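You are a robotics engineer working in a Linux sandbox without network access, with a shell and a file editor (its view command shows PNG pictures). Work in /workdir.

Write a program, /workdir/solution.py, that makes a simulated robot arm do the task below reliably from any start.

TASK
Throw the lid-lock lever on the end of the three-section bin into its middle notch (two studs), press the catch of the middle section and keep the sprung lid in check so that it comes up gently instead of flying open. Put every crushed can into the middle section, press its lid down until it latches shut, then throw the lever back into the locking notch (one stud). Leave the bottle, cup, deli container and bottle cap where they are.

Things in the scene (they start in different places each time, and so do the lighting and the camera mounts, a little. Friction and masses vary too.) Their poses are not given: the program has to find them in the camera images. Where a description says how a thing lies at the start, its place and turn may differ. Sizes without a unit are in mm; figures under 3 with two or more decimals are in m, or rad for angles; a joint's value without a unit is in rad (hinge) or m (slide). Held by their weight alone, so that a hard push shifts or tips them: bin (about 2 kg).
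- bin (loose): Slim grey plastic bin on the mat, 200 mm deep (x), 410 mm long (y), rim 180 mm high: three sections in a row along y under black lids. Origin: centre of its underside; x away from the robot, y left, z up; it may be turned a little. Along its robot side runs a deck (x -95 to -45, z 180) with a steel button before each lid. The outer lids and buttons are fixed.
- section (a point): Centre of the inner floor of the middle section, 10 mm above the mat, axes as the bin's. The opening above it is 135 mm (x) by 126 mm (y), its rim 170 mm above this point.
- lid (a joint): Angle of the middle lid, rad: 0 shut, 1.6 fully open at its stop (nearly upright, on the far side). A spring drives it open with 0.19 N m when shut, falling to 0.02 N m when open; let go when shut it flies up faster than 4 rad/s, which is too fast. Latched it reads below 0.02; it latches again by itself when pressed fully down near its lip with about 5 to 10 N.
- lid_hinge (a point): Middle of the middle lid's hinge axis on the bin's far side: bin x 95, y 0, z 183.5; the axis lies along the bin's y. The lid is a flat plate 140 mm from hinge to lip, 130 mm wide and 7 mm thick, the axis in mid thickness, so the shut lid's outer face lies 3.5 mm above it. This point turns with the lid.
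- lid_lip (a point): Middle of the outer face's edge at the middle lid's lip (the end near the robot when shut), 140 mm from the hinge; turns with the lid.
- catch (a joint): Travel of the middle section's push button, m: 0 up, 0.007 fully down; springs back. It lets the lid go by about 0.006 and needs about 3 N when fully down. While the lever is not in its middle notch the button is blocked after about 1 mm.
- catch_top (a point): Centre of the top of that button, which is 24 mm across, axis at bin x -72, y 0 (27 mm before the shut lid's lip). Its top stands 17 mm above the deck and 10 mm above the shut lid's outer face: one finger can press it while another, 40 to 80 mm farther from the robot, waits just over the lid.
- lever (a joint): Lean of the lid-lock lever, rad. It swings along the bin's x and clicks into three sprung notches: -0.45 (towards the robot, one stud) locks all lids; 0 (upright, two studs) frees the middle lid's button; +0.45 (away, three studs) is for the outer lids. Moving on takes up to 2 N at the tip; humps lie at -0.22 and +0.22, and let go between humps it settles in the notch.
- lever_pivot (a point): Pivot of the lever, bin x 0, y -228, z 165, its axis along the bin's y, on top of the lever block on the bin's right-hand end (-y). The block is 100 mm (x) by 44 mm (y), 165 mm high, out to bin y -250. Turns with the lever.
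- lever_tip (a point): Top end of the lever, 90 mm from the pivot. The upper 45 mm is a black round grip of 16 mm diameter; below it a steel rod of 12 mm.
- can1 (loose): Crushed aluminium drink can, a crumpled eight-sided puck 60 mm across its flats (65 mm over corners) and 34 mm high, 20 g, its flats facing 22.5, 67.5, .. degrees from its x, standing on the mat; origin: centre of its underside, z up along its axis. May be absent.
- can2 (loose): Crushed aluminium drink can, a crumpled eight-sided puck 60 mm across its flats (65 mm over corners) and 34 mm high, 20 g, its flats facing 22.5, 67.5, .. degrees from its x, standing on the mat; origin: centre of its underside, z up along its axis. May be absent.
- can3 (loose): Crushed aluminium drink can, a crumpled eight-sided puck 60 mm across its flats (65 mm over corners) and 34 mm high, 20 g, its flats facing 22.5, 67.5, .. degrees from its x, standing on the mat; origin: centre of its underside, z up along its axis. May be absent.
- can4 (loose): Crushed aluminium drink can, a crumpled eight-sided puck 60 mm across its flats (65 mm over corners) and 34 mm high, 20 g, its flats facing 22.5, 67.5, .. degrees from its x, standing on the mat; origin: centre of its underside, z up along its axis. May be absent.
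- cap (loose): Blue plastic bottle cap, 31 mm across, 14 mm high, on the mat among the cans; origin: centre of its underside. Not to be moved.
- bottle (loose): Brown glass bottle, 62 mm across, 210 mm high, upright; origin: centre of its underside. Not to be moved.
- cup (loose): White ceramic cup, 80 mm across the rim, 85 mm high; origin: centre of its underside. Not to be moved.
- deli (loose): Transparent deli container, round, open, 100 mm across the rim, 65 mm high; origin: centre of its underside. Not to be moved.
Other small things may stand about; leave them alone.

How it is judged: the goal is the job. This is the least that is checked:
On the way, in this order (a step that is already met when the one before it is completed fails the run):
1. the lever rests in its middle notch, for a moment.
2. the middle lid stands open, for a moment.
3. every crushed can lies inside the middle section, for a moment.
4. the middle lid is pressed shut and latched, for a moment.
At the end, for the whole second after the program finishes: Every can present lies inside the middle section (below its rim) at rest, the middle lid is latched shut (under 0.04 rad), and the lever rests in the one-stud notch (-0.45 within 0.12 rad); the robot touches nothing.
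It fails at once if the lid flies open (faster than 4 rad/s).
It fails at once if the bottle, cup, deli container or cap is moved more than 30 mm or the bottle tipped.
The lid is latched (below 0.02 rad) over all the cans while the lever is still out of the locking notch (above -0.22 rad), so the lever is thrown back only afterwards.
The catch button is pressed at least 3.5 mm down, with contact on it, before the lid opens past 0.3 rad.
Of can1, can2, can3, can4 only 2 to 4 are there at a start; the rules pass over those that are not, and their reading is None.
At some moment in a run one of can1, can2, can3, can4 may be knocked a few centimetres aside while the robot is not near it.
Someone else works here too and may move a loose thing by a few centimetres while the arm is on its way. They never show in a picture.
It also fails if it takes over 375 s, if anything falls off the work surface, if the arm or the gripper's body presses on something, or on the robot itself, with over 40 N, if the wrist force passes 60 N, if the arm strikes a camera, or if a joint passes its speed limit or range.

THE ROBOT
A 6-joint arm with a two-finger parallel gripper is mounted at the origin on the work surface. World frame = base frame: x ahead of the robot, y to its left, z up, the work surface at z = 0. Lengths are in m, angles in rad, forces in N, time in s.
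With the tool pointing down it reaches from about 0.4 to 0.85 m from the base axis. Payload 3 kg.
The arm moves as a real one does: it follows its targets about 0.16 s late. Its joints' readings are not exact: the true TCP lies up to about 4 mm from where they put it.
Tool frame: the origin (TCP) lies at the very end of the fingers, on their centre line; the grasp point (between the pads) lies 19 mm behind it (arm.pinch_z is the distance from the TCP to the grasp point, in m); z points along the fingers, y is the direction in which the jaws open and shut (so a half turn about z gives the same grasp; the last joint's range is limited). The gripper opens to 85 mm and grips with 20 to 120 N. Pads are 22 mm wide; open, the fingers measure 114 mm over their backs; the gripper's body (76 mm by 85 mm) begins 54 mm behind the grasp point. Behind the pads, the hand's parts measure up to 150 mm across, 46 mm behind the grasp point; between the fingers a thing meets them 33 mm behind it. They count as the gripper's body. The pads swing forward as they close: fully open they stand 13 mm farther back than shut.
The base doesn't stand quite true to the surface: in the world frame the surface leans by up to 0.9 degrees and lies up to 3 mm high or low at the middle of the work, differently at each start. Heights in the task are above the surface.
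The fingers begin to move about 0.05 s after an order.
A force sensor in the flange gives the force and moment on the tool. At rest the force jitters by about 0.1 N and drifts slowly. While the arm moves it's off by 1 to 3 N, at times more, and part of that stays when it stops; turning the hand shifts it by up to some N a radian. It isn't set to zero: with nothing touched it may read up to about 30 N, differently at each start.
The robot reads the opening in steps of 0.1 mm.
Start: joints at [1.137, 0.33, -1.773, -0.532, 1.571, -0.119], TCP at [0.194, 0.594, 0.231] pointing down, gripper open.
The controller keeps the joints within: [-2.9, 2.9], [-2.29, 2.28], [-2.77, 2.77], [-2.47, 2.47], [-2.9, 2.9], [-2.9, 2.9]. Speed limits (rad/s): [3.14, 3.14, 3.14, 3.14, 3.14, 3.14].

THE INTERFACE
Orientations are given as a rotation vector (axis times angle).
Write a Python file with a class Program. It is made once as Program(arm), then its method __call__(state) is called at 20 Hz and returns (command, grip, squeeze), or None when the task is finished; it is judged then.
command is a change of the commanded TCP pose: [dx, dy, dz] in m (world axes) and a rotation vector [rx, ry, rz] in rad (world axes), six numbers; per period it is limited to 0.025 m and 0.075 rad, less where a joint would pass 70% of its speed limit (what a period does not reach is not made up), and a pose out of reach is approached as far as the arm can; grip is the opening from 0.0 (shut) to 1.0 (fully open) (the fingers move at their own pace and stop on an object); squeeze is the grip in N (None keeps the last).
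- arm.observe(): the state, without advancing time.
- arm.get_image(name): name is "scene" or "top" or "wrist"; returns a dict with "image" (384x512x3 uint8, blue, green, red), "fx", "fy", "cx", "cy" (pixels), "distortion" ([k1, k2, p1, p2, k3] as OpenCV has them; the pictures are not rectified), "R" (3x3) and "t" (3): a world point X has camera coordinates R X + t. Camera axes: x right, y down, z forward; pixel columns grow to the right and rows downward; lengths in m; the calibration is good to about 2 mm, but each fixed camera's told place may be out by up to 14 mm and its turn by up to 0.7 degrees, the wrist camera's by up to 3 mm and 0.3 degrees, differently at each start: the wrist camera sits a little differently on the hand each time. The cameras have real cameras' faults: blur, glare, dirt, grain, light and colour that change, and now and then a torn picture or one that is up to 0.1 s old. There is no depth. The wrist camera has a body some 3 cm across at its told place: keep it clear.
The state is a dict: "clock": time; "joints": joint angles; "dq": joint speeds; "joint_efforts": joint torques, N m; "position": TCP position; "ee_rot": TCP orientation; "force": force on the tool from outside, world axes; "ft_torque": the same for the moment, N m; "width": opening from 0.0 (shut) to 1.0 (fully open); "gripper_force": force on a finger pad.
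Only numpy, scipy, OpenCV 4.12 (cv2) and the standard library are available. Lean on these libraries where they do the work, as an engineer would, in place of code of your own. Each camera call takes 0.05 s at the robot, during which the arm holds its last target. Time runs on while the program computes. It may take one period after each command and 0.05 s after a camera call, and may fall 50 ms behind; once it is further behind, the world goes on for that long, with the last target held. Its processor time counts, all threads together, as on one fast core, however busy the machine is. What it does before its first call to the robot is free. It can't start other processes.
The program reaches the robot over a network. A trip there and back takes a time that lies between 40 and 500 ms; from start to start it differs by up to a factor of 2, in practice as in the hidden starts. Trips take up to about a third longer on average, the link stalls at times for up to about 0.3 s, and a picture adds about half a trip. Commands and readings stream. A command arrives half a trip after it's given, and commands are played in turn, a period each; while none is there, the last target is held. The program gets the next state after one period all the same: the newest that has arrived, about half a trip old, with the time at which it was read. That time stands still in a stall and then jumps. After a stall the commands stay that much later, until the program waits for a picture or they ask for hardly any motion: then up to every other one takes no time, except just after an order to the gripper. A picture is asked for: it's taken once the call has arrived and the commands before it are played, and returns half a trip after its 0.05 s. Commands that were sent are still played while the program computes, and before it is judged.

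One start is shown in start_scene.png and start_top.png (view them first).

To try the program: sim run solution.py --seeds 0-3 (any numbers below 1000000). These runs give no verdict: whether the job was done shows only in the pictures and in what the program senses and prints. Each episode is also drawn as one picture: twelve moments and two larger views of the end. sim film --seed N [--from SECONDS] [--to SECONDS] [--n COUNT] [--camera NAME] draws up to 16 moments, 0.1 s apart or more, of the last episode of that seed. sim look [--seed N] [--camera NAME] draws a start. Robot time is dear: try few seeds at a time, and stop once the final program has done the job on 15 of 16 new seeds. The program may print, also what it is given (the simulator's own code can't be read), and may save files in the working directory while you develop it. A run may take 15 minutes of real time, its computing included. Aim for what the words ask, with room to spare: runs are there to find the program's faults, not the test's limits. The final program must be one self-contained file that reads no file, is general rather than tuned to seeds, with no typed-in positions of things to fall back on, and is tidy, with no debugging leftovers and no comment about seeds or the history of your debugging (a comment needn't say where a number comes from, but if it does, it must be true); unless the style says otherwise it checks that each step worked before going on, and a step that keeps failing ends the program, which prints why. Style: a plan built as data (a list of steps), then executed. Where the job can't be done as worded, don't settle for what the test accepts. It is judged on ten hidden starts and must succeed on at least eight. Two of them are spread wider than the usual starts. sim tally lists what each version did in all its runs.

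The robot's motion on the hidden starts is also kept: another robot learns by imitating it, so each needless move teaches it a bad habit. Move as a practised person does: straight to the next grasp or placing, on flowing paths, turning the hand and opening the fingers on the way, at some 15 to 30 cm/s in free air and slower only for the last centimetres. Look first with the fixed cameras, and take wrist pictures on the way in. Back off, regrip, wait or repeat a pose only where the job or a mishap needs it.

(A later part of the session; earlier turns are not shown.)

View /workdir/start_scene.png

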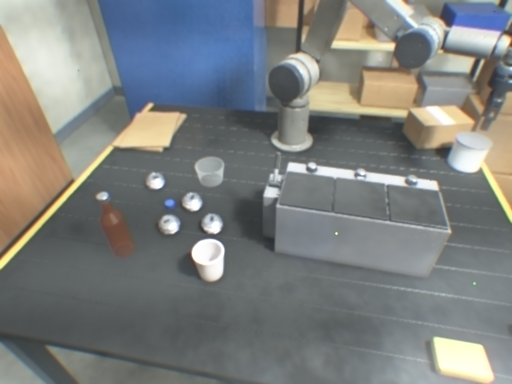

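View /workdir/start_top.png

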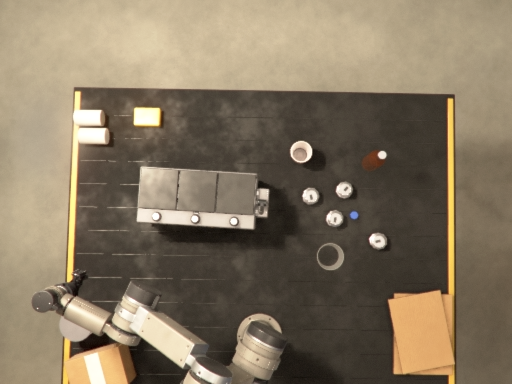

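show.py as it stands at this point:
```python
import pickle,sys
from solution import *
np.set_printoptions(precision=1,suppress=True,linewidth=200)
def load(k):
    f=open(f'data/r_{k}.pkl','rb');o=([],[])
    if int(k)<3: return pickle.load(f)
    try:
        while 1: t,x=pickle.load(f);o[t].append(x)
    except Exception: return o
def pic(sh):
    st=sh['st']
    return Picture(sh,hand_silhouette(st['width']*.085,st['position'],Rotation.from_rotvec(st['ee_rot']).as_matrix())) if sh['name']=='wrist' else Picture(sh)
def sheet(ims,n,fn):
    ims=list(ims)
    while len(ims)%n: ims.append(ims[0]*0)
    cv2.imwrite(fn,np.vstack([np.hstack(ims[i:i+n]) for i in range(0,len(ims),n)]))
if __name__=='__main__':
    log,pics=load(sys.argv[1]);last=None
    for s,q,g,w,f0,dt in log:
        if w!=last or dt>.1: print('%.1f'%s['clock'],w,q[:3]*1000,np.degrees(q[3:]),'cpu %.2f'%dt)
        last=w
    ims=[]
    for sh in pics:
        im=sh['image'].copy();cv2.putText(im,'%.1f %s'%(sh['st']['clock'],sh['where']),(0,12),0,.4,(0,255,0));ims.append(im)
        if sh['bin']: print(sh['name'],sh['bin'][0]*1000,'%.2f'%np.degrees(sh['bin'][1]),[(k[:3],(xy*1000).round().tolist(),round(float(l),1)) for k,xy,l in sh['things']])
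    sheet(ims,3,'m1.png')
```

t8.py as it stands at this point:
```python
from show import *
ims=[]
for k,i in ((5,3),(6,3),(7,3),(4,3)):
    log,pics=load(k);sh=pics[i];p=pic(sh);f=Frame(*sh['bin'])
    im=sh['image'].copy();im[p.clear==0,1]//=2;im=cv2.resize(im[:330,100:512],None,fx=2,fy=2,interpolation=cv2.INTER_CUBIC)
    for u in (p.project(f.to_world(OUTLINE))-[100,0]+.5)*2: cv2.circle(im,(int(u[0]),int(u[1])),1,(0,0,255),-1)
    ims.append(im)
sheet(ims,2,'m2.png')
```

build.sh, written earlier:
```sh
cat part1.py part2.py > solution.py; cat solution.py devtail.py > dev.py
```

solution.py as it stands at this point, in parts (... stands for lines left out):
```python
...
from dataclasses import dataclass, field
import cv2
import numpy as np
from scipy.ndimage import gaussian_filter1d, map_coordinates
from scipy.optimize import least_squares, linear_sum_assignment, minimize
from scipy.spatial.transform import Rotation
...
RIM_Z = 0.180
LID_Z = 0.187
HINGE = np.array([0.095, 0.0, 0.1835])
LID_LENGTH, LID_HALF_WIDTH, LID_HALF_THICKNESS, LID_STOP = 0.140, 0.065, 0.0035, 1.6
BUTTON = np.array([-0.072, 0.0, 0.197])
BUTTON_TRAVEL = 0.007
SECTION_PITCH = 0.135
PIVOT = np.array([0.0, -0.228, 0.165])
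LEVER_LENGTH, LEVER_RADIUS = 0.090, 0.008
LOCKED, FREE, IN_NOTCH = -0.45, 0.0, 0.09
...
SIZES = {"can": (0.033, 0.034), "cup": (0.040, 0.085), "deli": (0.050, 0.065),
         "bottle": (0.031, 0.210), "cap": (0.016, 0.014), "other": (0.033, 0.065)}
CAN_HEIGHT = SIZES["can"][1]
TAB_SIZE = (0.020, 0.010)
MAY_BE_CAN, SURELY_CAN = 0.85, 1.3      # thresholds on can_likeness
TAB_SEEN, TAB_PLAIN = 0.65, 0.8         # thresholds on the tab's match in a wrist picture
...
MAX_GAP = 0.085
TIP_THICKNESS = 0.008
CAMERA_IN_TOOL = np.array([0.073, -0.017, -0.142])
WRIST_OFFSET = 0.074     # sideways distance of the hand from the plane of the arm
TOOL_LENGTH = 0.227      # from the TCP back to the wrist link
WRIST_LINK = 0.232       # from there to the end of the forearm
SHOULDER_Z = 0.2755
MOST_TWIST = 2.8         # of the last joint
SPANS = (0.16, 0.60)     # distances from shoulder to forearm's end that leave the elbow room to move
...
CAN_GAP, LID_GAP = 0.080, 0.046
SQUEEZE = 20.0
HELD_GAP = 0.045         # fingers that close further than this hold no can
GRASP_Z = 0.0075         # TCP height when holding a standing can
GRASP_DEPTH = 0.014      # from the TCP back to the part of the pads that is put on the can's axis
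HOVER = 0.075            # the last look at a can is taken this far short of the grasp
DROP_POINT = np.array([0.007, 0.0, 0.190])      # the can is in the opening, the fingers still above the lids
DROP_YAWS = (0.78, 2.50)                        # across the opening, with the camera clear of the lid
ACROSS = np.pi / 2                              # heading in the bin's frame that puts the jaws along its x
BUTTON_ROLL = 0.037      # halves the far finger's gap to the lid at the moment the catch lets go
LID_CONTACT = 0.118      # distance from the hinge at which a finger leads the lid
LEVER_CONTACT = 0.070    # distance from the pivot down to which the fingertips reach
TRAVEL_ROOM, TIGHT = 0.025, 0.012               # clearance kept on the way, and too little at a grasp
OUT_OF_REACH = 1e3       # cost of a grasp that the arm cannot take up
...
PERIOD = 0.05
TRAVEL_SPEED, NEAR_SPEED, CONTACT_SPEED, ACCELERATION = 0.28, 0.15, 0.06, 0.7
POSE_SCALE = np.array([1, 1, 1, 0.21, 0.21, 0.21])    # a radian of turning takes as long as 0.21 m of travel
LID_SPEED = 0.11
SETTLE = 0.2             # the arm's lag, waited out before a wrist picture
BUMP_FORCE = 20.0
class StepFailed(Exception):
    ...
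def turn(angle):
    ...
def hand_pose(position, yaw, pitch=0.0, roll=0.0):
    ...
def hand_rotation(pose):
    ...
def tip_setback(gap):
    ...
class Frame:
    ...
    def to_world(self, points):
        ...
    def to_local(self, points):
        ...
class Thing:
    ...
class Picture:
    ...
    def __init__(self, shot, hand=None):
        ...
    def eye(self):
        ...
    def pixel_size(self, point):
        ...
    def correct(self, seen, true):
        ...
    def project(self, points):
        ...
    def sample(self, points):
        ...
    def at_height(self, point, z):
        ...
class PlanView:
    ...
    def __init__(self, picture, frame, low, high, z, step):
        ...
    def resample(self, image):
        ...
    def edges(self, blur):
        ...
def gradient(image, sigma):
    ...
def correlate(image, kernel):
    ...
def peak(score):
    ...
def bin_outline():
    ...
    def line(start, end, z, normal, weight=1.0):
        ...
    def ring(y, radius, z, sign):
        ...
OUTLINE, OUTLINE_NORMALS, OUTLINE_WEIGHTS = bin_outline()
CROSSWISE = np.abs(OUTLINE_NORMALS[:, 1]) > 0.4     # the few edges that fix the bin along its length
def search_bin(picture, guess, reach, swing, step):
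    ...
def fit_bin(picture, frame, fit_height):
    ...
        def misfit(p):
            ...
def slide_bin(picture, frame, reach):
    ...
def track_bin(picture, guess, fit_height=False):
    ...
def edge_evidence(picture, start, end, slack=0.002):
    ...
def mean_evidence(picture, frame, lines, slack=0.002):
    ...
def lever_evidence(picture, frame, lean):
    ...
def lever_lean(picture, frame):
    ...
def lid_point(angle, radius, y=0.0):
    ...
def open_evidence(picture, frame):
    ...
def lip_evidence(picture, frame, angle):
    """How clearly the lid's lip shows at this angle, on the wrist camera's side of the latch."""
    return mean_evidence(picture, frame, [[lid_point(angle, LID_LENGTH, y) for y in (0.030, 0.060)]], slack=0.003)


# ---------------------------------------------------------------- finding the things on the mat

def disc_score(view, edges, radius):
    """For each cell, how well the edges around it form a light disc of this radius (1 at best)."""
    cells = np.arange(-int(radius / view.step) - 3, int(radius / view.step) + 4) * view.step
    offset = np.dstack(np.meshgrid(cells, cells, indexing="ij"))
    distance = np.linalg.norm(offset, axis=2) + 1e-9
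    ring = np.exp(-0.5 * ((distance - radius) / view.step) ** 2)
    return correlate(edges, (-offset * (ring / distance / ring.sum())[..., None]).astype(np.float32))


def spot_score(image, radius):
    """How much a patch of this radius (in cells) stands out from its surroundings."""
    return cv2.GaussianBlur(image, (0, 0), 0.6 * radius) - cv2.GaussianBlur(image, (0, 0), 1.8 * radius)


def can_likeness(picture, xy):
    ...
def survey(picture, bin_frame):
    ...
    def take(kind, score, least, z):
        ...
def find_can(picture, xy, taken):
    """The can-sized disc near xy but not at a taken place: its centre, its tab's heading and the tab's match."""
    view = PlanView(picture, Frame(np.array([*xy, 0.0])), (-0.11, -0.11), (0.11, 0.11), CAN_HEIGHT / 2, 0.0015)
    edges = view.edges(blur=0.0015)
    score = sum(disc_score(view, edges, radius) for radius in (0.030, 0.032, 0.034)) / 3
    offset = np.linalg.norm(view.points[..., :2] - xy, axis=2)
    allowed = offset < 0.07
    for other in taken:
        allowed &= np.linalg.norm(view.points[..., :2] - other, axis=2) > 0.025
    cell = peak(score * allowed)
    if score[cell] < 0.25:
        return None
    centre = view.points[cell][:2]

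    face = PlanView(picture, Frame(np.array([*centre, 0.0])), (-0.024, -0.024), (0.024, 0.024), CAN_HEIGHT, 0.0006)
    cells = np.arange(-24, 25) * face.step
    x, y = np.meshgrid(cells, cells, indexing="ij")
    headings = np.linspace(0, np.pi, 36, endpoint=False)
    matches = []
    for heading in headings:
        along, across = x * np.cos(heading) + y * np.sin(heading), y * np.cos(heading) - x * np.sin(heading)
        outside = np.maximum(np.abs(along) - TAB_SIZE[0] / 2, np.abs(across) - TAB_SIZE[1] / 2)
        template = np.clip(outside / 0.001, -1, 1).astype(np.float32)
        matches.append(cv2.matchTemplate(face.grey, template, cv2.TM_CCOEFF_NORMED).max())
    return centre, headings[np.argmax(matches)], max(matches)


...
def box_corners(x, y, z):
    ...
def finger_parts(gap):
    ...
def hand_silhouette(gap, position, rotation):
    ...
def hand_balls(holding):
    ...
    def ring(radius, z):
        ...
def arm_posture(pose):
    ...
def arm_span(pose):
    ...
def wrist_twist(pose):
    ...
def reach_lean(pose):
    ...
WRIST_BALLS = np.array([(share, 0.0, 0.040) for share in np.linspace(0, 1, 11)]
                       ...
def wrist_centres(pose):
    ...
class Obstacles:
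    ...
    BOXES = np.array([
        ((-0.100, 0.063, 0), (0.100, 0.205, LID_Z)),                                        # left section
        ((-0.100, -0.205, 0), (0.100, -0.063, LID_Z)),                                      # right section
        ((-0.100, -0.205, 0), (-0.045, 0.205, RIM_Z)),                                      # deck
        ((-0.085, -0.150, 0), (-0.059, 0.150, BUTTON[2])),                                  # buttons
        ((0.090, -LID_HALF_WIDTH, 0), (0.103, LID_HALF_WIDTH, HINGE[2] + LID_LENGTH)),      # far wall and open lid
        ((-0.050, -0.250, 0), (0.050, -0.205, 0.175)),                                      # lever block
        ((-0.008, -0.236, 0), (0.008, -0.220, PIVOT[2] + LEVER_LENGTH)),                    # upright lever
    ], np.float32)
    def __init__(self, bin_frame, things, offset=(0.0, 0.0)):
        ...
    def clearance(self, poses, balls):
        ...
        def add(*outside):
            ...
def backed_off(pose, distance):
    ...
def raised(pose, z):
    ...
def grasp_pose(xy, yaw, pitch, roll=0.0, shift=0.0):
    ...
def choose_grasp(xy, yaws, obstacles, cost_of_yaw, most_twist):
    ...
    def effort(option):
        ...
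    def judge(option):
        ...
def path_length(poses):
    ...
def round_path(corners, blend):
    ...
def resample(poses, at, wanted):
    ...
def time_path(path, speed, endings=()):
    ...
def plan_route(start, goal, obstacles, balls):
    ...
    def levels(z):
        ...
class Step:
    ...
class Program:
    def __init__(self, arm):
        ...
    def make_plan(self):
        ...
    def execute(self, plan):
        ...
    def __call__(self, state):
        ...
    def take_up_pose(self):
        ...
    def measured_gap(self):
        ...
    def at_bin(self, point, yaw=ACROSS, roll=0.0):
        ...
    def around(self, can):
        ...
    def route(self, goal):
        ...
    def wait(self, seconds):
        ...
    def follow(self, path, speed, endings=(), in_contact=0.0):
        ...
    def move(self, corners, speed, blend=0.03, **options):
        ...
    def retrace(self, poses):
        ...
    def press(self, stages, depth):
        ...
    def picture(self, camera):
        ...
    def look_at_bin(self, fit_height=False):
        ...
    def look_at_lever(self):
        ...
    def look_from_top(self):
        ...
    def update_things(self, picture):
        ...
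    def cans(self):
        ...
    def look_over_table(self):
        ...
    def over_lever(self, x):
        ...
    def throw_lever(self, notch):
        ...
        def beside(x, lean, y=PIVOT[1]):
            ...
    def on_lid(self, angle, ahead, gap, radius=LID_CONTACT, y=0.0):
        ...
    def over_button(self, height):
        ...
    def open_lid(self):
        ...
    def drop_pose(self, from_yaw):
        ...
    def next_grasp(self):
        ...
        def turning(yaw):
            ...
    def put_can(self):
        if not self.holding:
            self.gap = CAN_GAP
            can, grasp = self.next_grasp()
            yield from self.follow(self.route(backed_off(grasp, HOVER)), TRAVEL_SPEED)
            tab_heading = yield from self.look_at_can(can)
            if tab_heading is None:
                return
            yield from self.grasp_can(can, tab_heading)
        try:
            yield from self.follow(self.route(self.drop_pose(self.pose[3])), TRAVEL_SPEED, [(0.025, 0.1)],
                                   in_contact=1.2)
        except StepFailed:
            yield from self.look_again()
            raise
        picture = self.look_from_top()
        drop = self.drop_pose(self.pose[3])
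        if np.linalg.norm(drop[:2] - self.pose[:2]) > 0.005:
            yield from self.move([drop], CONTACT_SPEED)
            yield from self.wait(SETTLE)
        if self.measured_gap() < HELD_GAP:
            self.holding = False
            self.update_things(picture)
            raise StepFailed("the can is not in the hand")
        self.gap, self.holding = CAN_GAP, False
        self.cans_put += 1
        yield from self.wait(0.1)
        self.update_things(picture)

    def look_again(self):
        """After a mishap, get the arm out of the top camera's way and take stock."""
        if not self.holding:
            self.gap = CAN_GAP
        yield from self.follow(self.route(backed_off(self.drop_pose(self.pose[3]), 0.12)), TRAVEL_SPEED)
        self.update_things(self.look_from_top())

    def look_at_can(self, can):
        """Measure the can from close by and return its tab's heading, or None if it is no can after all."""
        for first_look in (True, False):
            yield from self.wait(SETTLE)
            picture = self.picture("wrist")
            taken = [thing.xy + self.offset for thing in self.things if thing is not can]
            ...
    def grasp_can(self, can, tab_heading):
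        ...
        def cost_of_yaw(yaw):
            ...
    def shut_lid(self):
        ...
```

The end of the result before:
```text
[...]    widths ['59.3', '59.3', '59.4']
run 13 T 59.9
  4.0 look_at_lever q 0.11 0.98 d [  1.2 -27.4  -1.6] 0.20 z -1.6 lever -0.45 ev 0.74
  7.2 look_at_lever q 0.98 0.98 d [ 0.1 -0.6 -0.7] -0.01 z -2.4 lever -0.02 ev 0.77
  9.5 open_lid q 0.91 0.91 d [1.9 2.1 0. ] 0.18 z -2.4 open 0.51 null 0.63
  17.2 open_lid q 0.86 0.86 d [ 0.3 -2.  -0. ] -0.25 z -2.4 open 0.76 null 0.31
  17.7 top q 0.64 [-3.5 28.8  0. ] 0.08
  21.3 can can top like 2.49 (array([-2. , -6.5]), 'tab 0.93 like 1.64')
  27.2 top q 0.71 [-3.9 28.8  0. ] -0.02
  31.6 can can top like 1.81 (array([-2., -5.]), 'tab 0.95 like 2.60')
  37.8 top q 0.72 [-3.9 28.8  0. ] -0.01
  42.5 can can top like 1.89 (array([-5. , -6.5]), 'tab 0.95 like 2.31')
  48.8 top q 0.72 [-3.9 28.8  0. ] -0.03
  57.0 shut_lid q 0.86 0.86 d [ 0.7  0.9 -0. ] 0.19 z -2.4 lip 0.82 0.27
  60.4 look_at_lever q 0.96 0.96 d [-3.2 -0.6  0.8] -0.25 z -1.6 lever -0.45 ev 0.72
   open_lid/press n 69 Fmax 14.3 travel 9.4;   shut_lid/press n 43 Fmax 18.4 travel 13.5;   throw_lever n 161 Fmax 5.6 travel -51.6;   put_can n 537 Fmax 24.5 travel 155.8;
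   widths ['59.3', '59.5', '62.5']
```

```bash
cd /workdir; cat > t8.py <<'E'
from show import *
ims=[]
for k,t in ((10,4.1),(10,7.1),(10,9.3),(11,32.5),(12,20.2),(11,22.1),(10,17.5),(11,18.0)):
    log,pics=load(k);sh=min(pics,key=lambda p:abs(p['st']['clock']-t));ims.append(cv2.resize(sh['image'][40:330,150:440],None,fx=1.6,fy=1.6,interpolation=cv2.INTER_CUBIC))
sheet(ims,4,'m2.png')
E
python3 t8.py; cat > ends.py <<'E'
import cv2,sys,numpy as np
o=[]
for f in sys.argv[1:]:
    a=cv2.imread(f);h=a.shape[0];s=a[450:675,900:1200];w=cv2.resize(a[675:,:600],(300,225));t=cv2.resize(a[675:,600:][90:345,130:470],(300,225));first=a[:225,:300]
    im=np.hstack([first,s,w,t]).copy();cv2.putText(im,f.split('_')[-1][:-4],(5,40),0,.7,(0,255,0),2);o.append(im)
cv2.imwrite('m1.png',np.vstack(o))
E
python3 ends.py pics/film_17_10?.png pics/film_13_27.png
```

View /workdir/m2.png

View /workdir/m1.png

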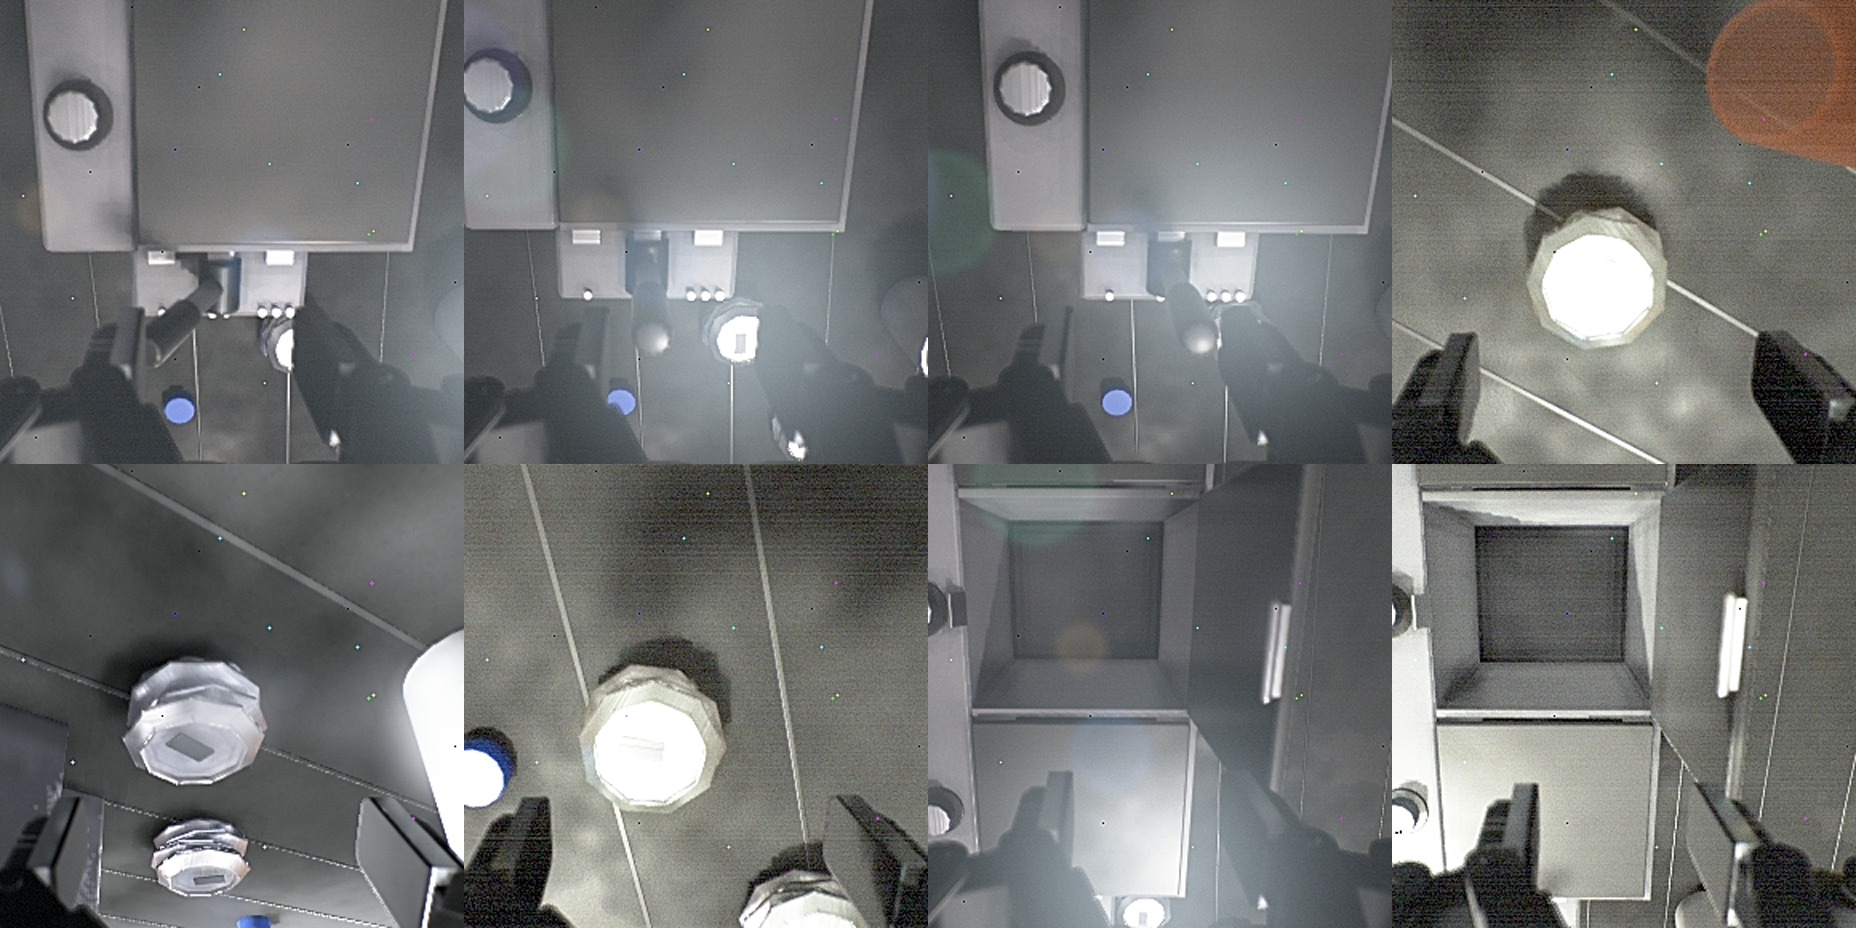

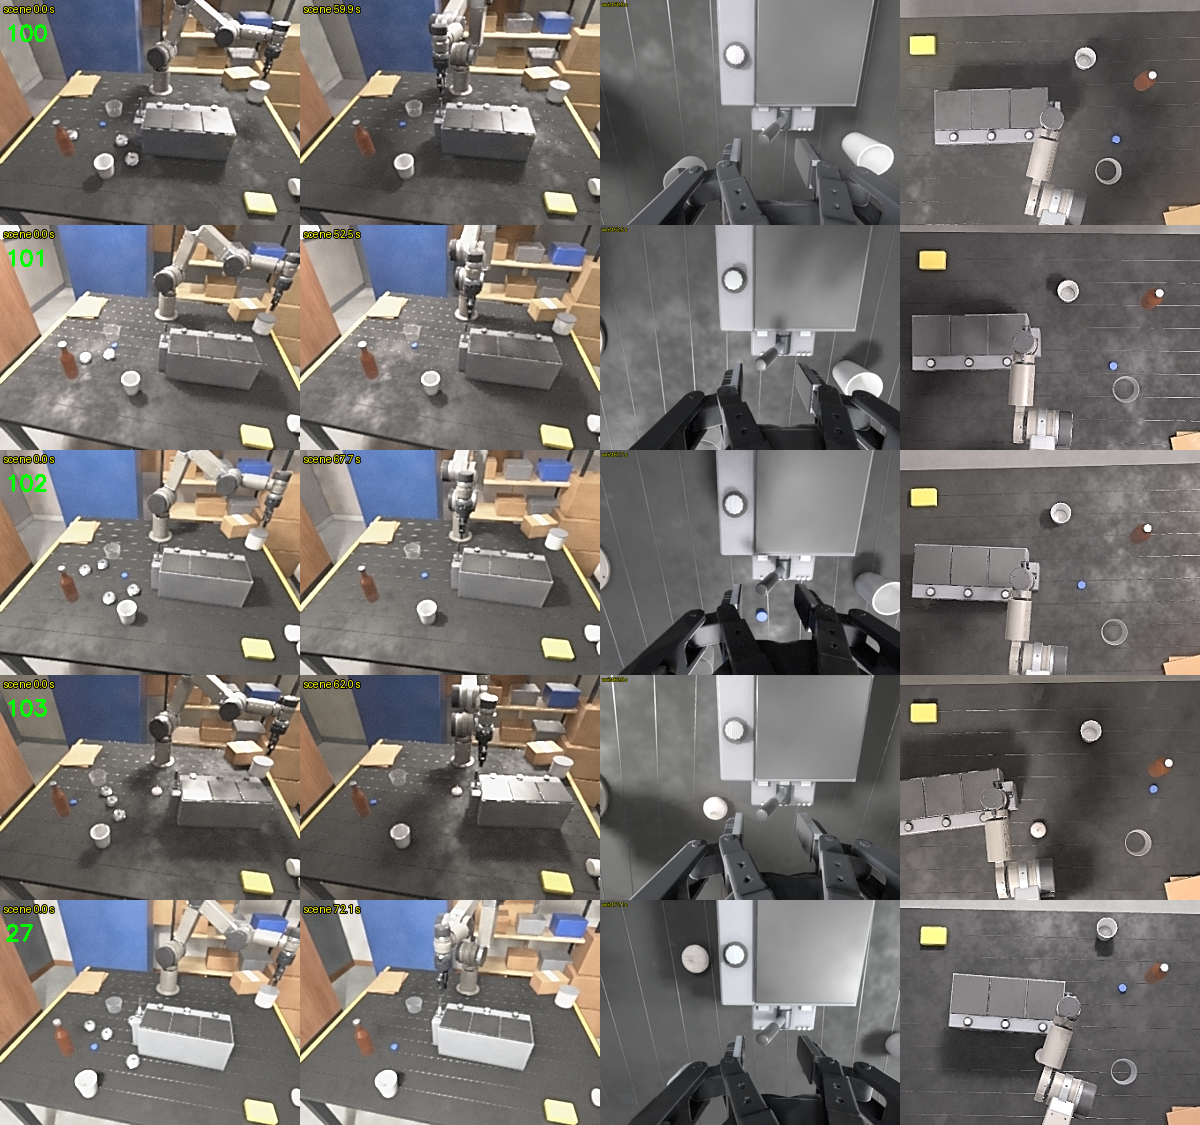

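```bash
cd /workdir; python3 - <<'E'
s=open('part1.py').read()
def rep(a,b):
    global s
    assert a in s,a
    s=s.replace(a,b)
a=s.index("def disc_score");b=s.index("def spot_score")
s=s[:a]+'''def disc_score(view, edges, radius, stretch=(0.0, 0.0)):
    """For each cell, how well the edges around it form a light disc, drawn out both ways by `stretch` (1 at best)."""
    stretch = np.asarray(stretch)
    half = int((radius + np.linalg.norm(stretch)) / view.step) + 3
    cells = np.arange(-half, half + 1) * view.step
    offset = np.dstack(np.meshgrid(cells, cells, indexing="ij"))
    offset -= np.clip(offset @ stretch / (stretch @ stretch + 1e-12), -1, 1)[..., None] * stretch
    distance = np.linalg.norm(offset, axis=2) + 1e-9
    ring = np.exp(-0.5 * ((distance - radius) / view.step) ** 2)
    return correlate(edges, (-offset * (ring / distance / ring.sum())[..., None]).astype(np.float32))


'''+s[b:]
rep('''    score = sum(disc_score(view, edges, radius) for radius in (0.030, 0.032, 0.034)) / 3
''','''    stretch = 0.010 * (xy - picture.eye[:2]) / picture.eye[2]     # a slanting view draws the can's sides out
    score = sum(disc_score(view, edges, radius, stretch) for radius in (0.029, 0.031, 0.033)) / 3
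''')
rep("(-0.024, -0.024), (0.024, 0.024), CAN_HEIGHT, 0.0006)","(-0.027, -0.027), (0.027, 0.027), CAN_HEIGHT, 0.00075)")
rep("np.arange(-24, 25) * face.step","np.arange(-18, 19) * face.step")
open('part1.py','w').write(s)
E
sh build.sh; cat > t11.py <<'E'
from show import *
ims=[]
for k in range(0,14):
    log,pics=load(k)
    for sh in pics:
        if sh['name']=='wrist' and sh['where'][0] in('look_at_can','put_can'):
            p=pic(sh);th=[Thing(*x) for x in sh['things']];c=min(th,key=lambda x:np.linalg.norm(x.xy-sh['st']['position'][:2]));r=find_can(p,c.xy,[x.xy for x in th if x is not c])
            v=PlanView(p,Frame(np.r_[r[0],0]),(-.05,-.05),(.05,.05),.034,.0006);im=v.resample(sh['image'])[:166,:166].copy();cv2.circle(im,(83,83),2,(0,0,255),-1);cv2.circle(im,(83,83),38,(0,0,255))
            cv2.putText(im,'%d t%.2f l%.1f a%d'%(k,r[2],can_likeness(p,r[0]),np.degrees(np.arctan(np.linalg.norm(r[0]-p.eye[:2])/p.eye[2]))),(0,12),0,.45,(0,255,0));ims.append(im)
sheet(ims,9,'m2.png')
E
python3 t11.py
```

View /workdir/m2.png

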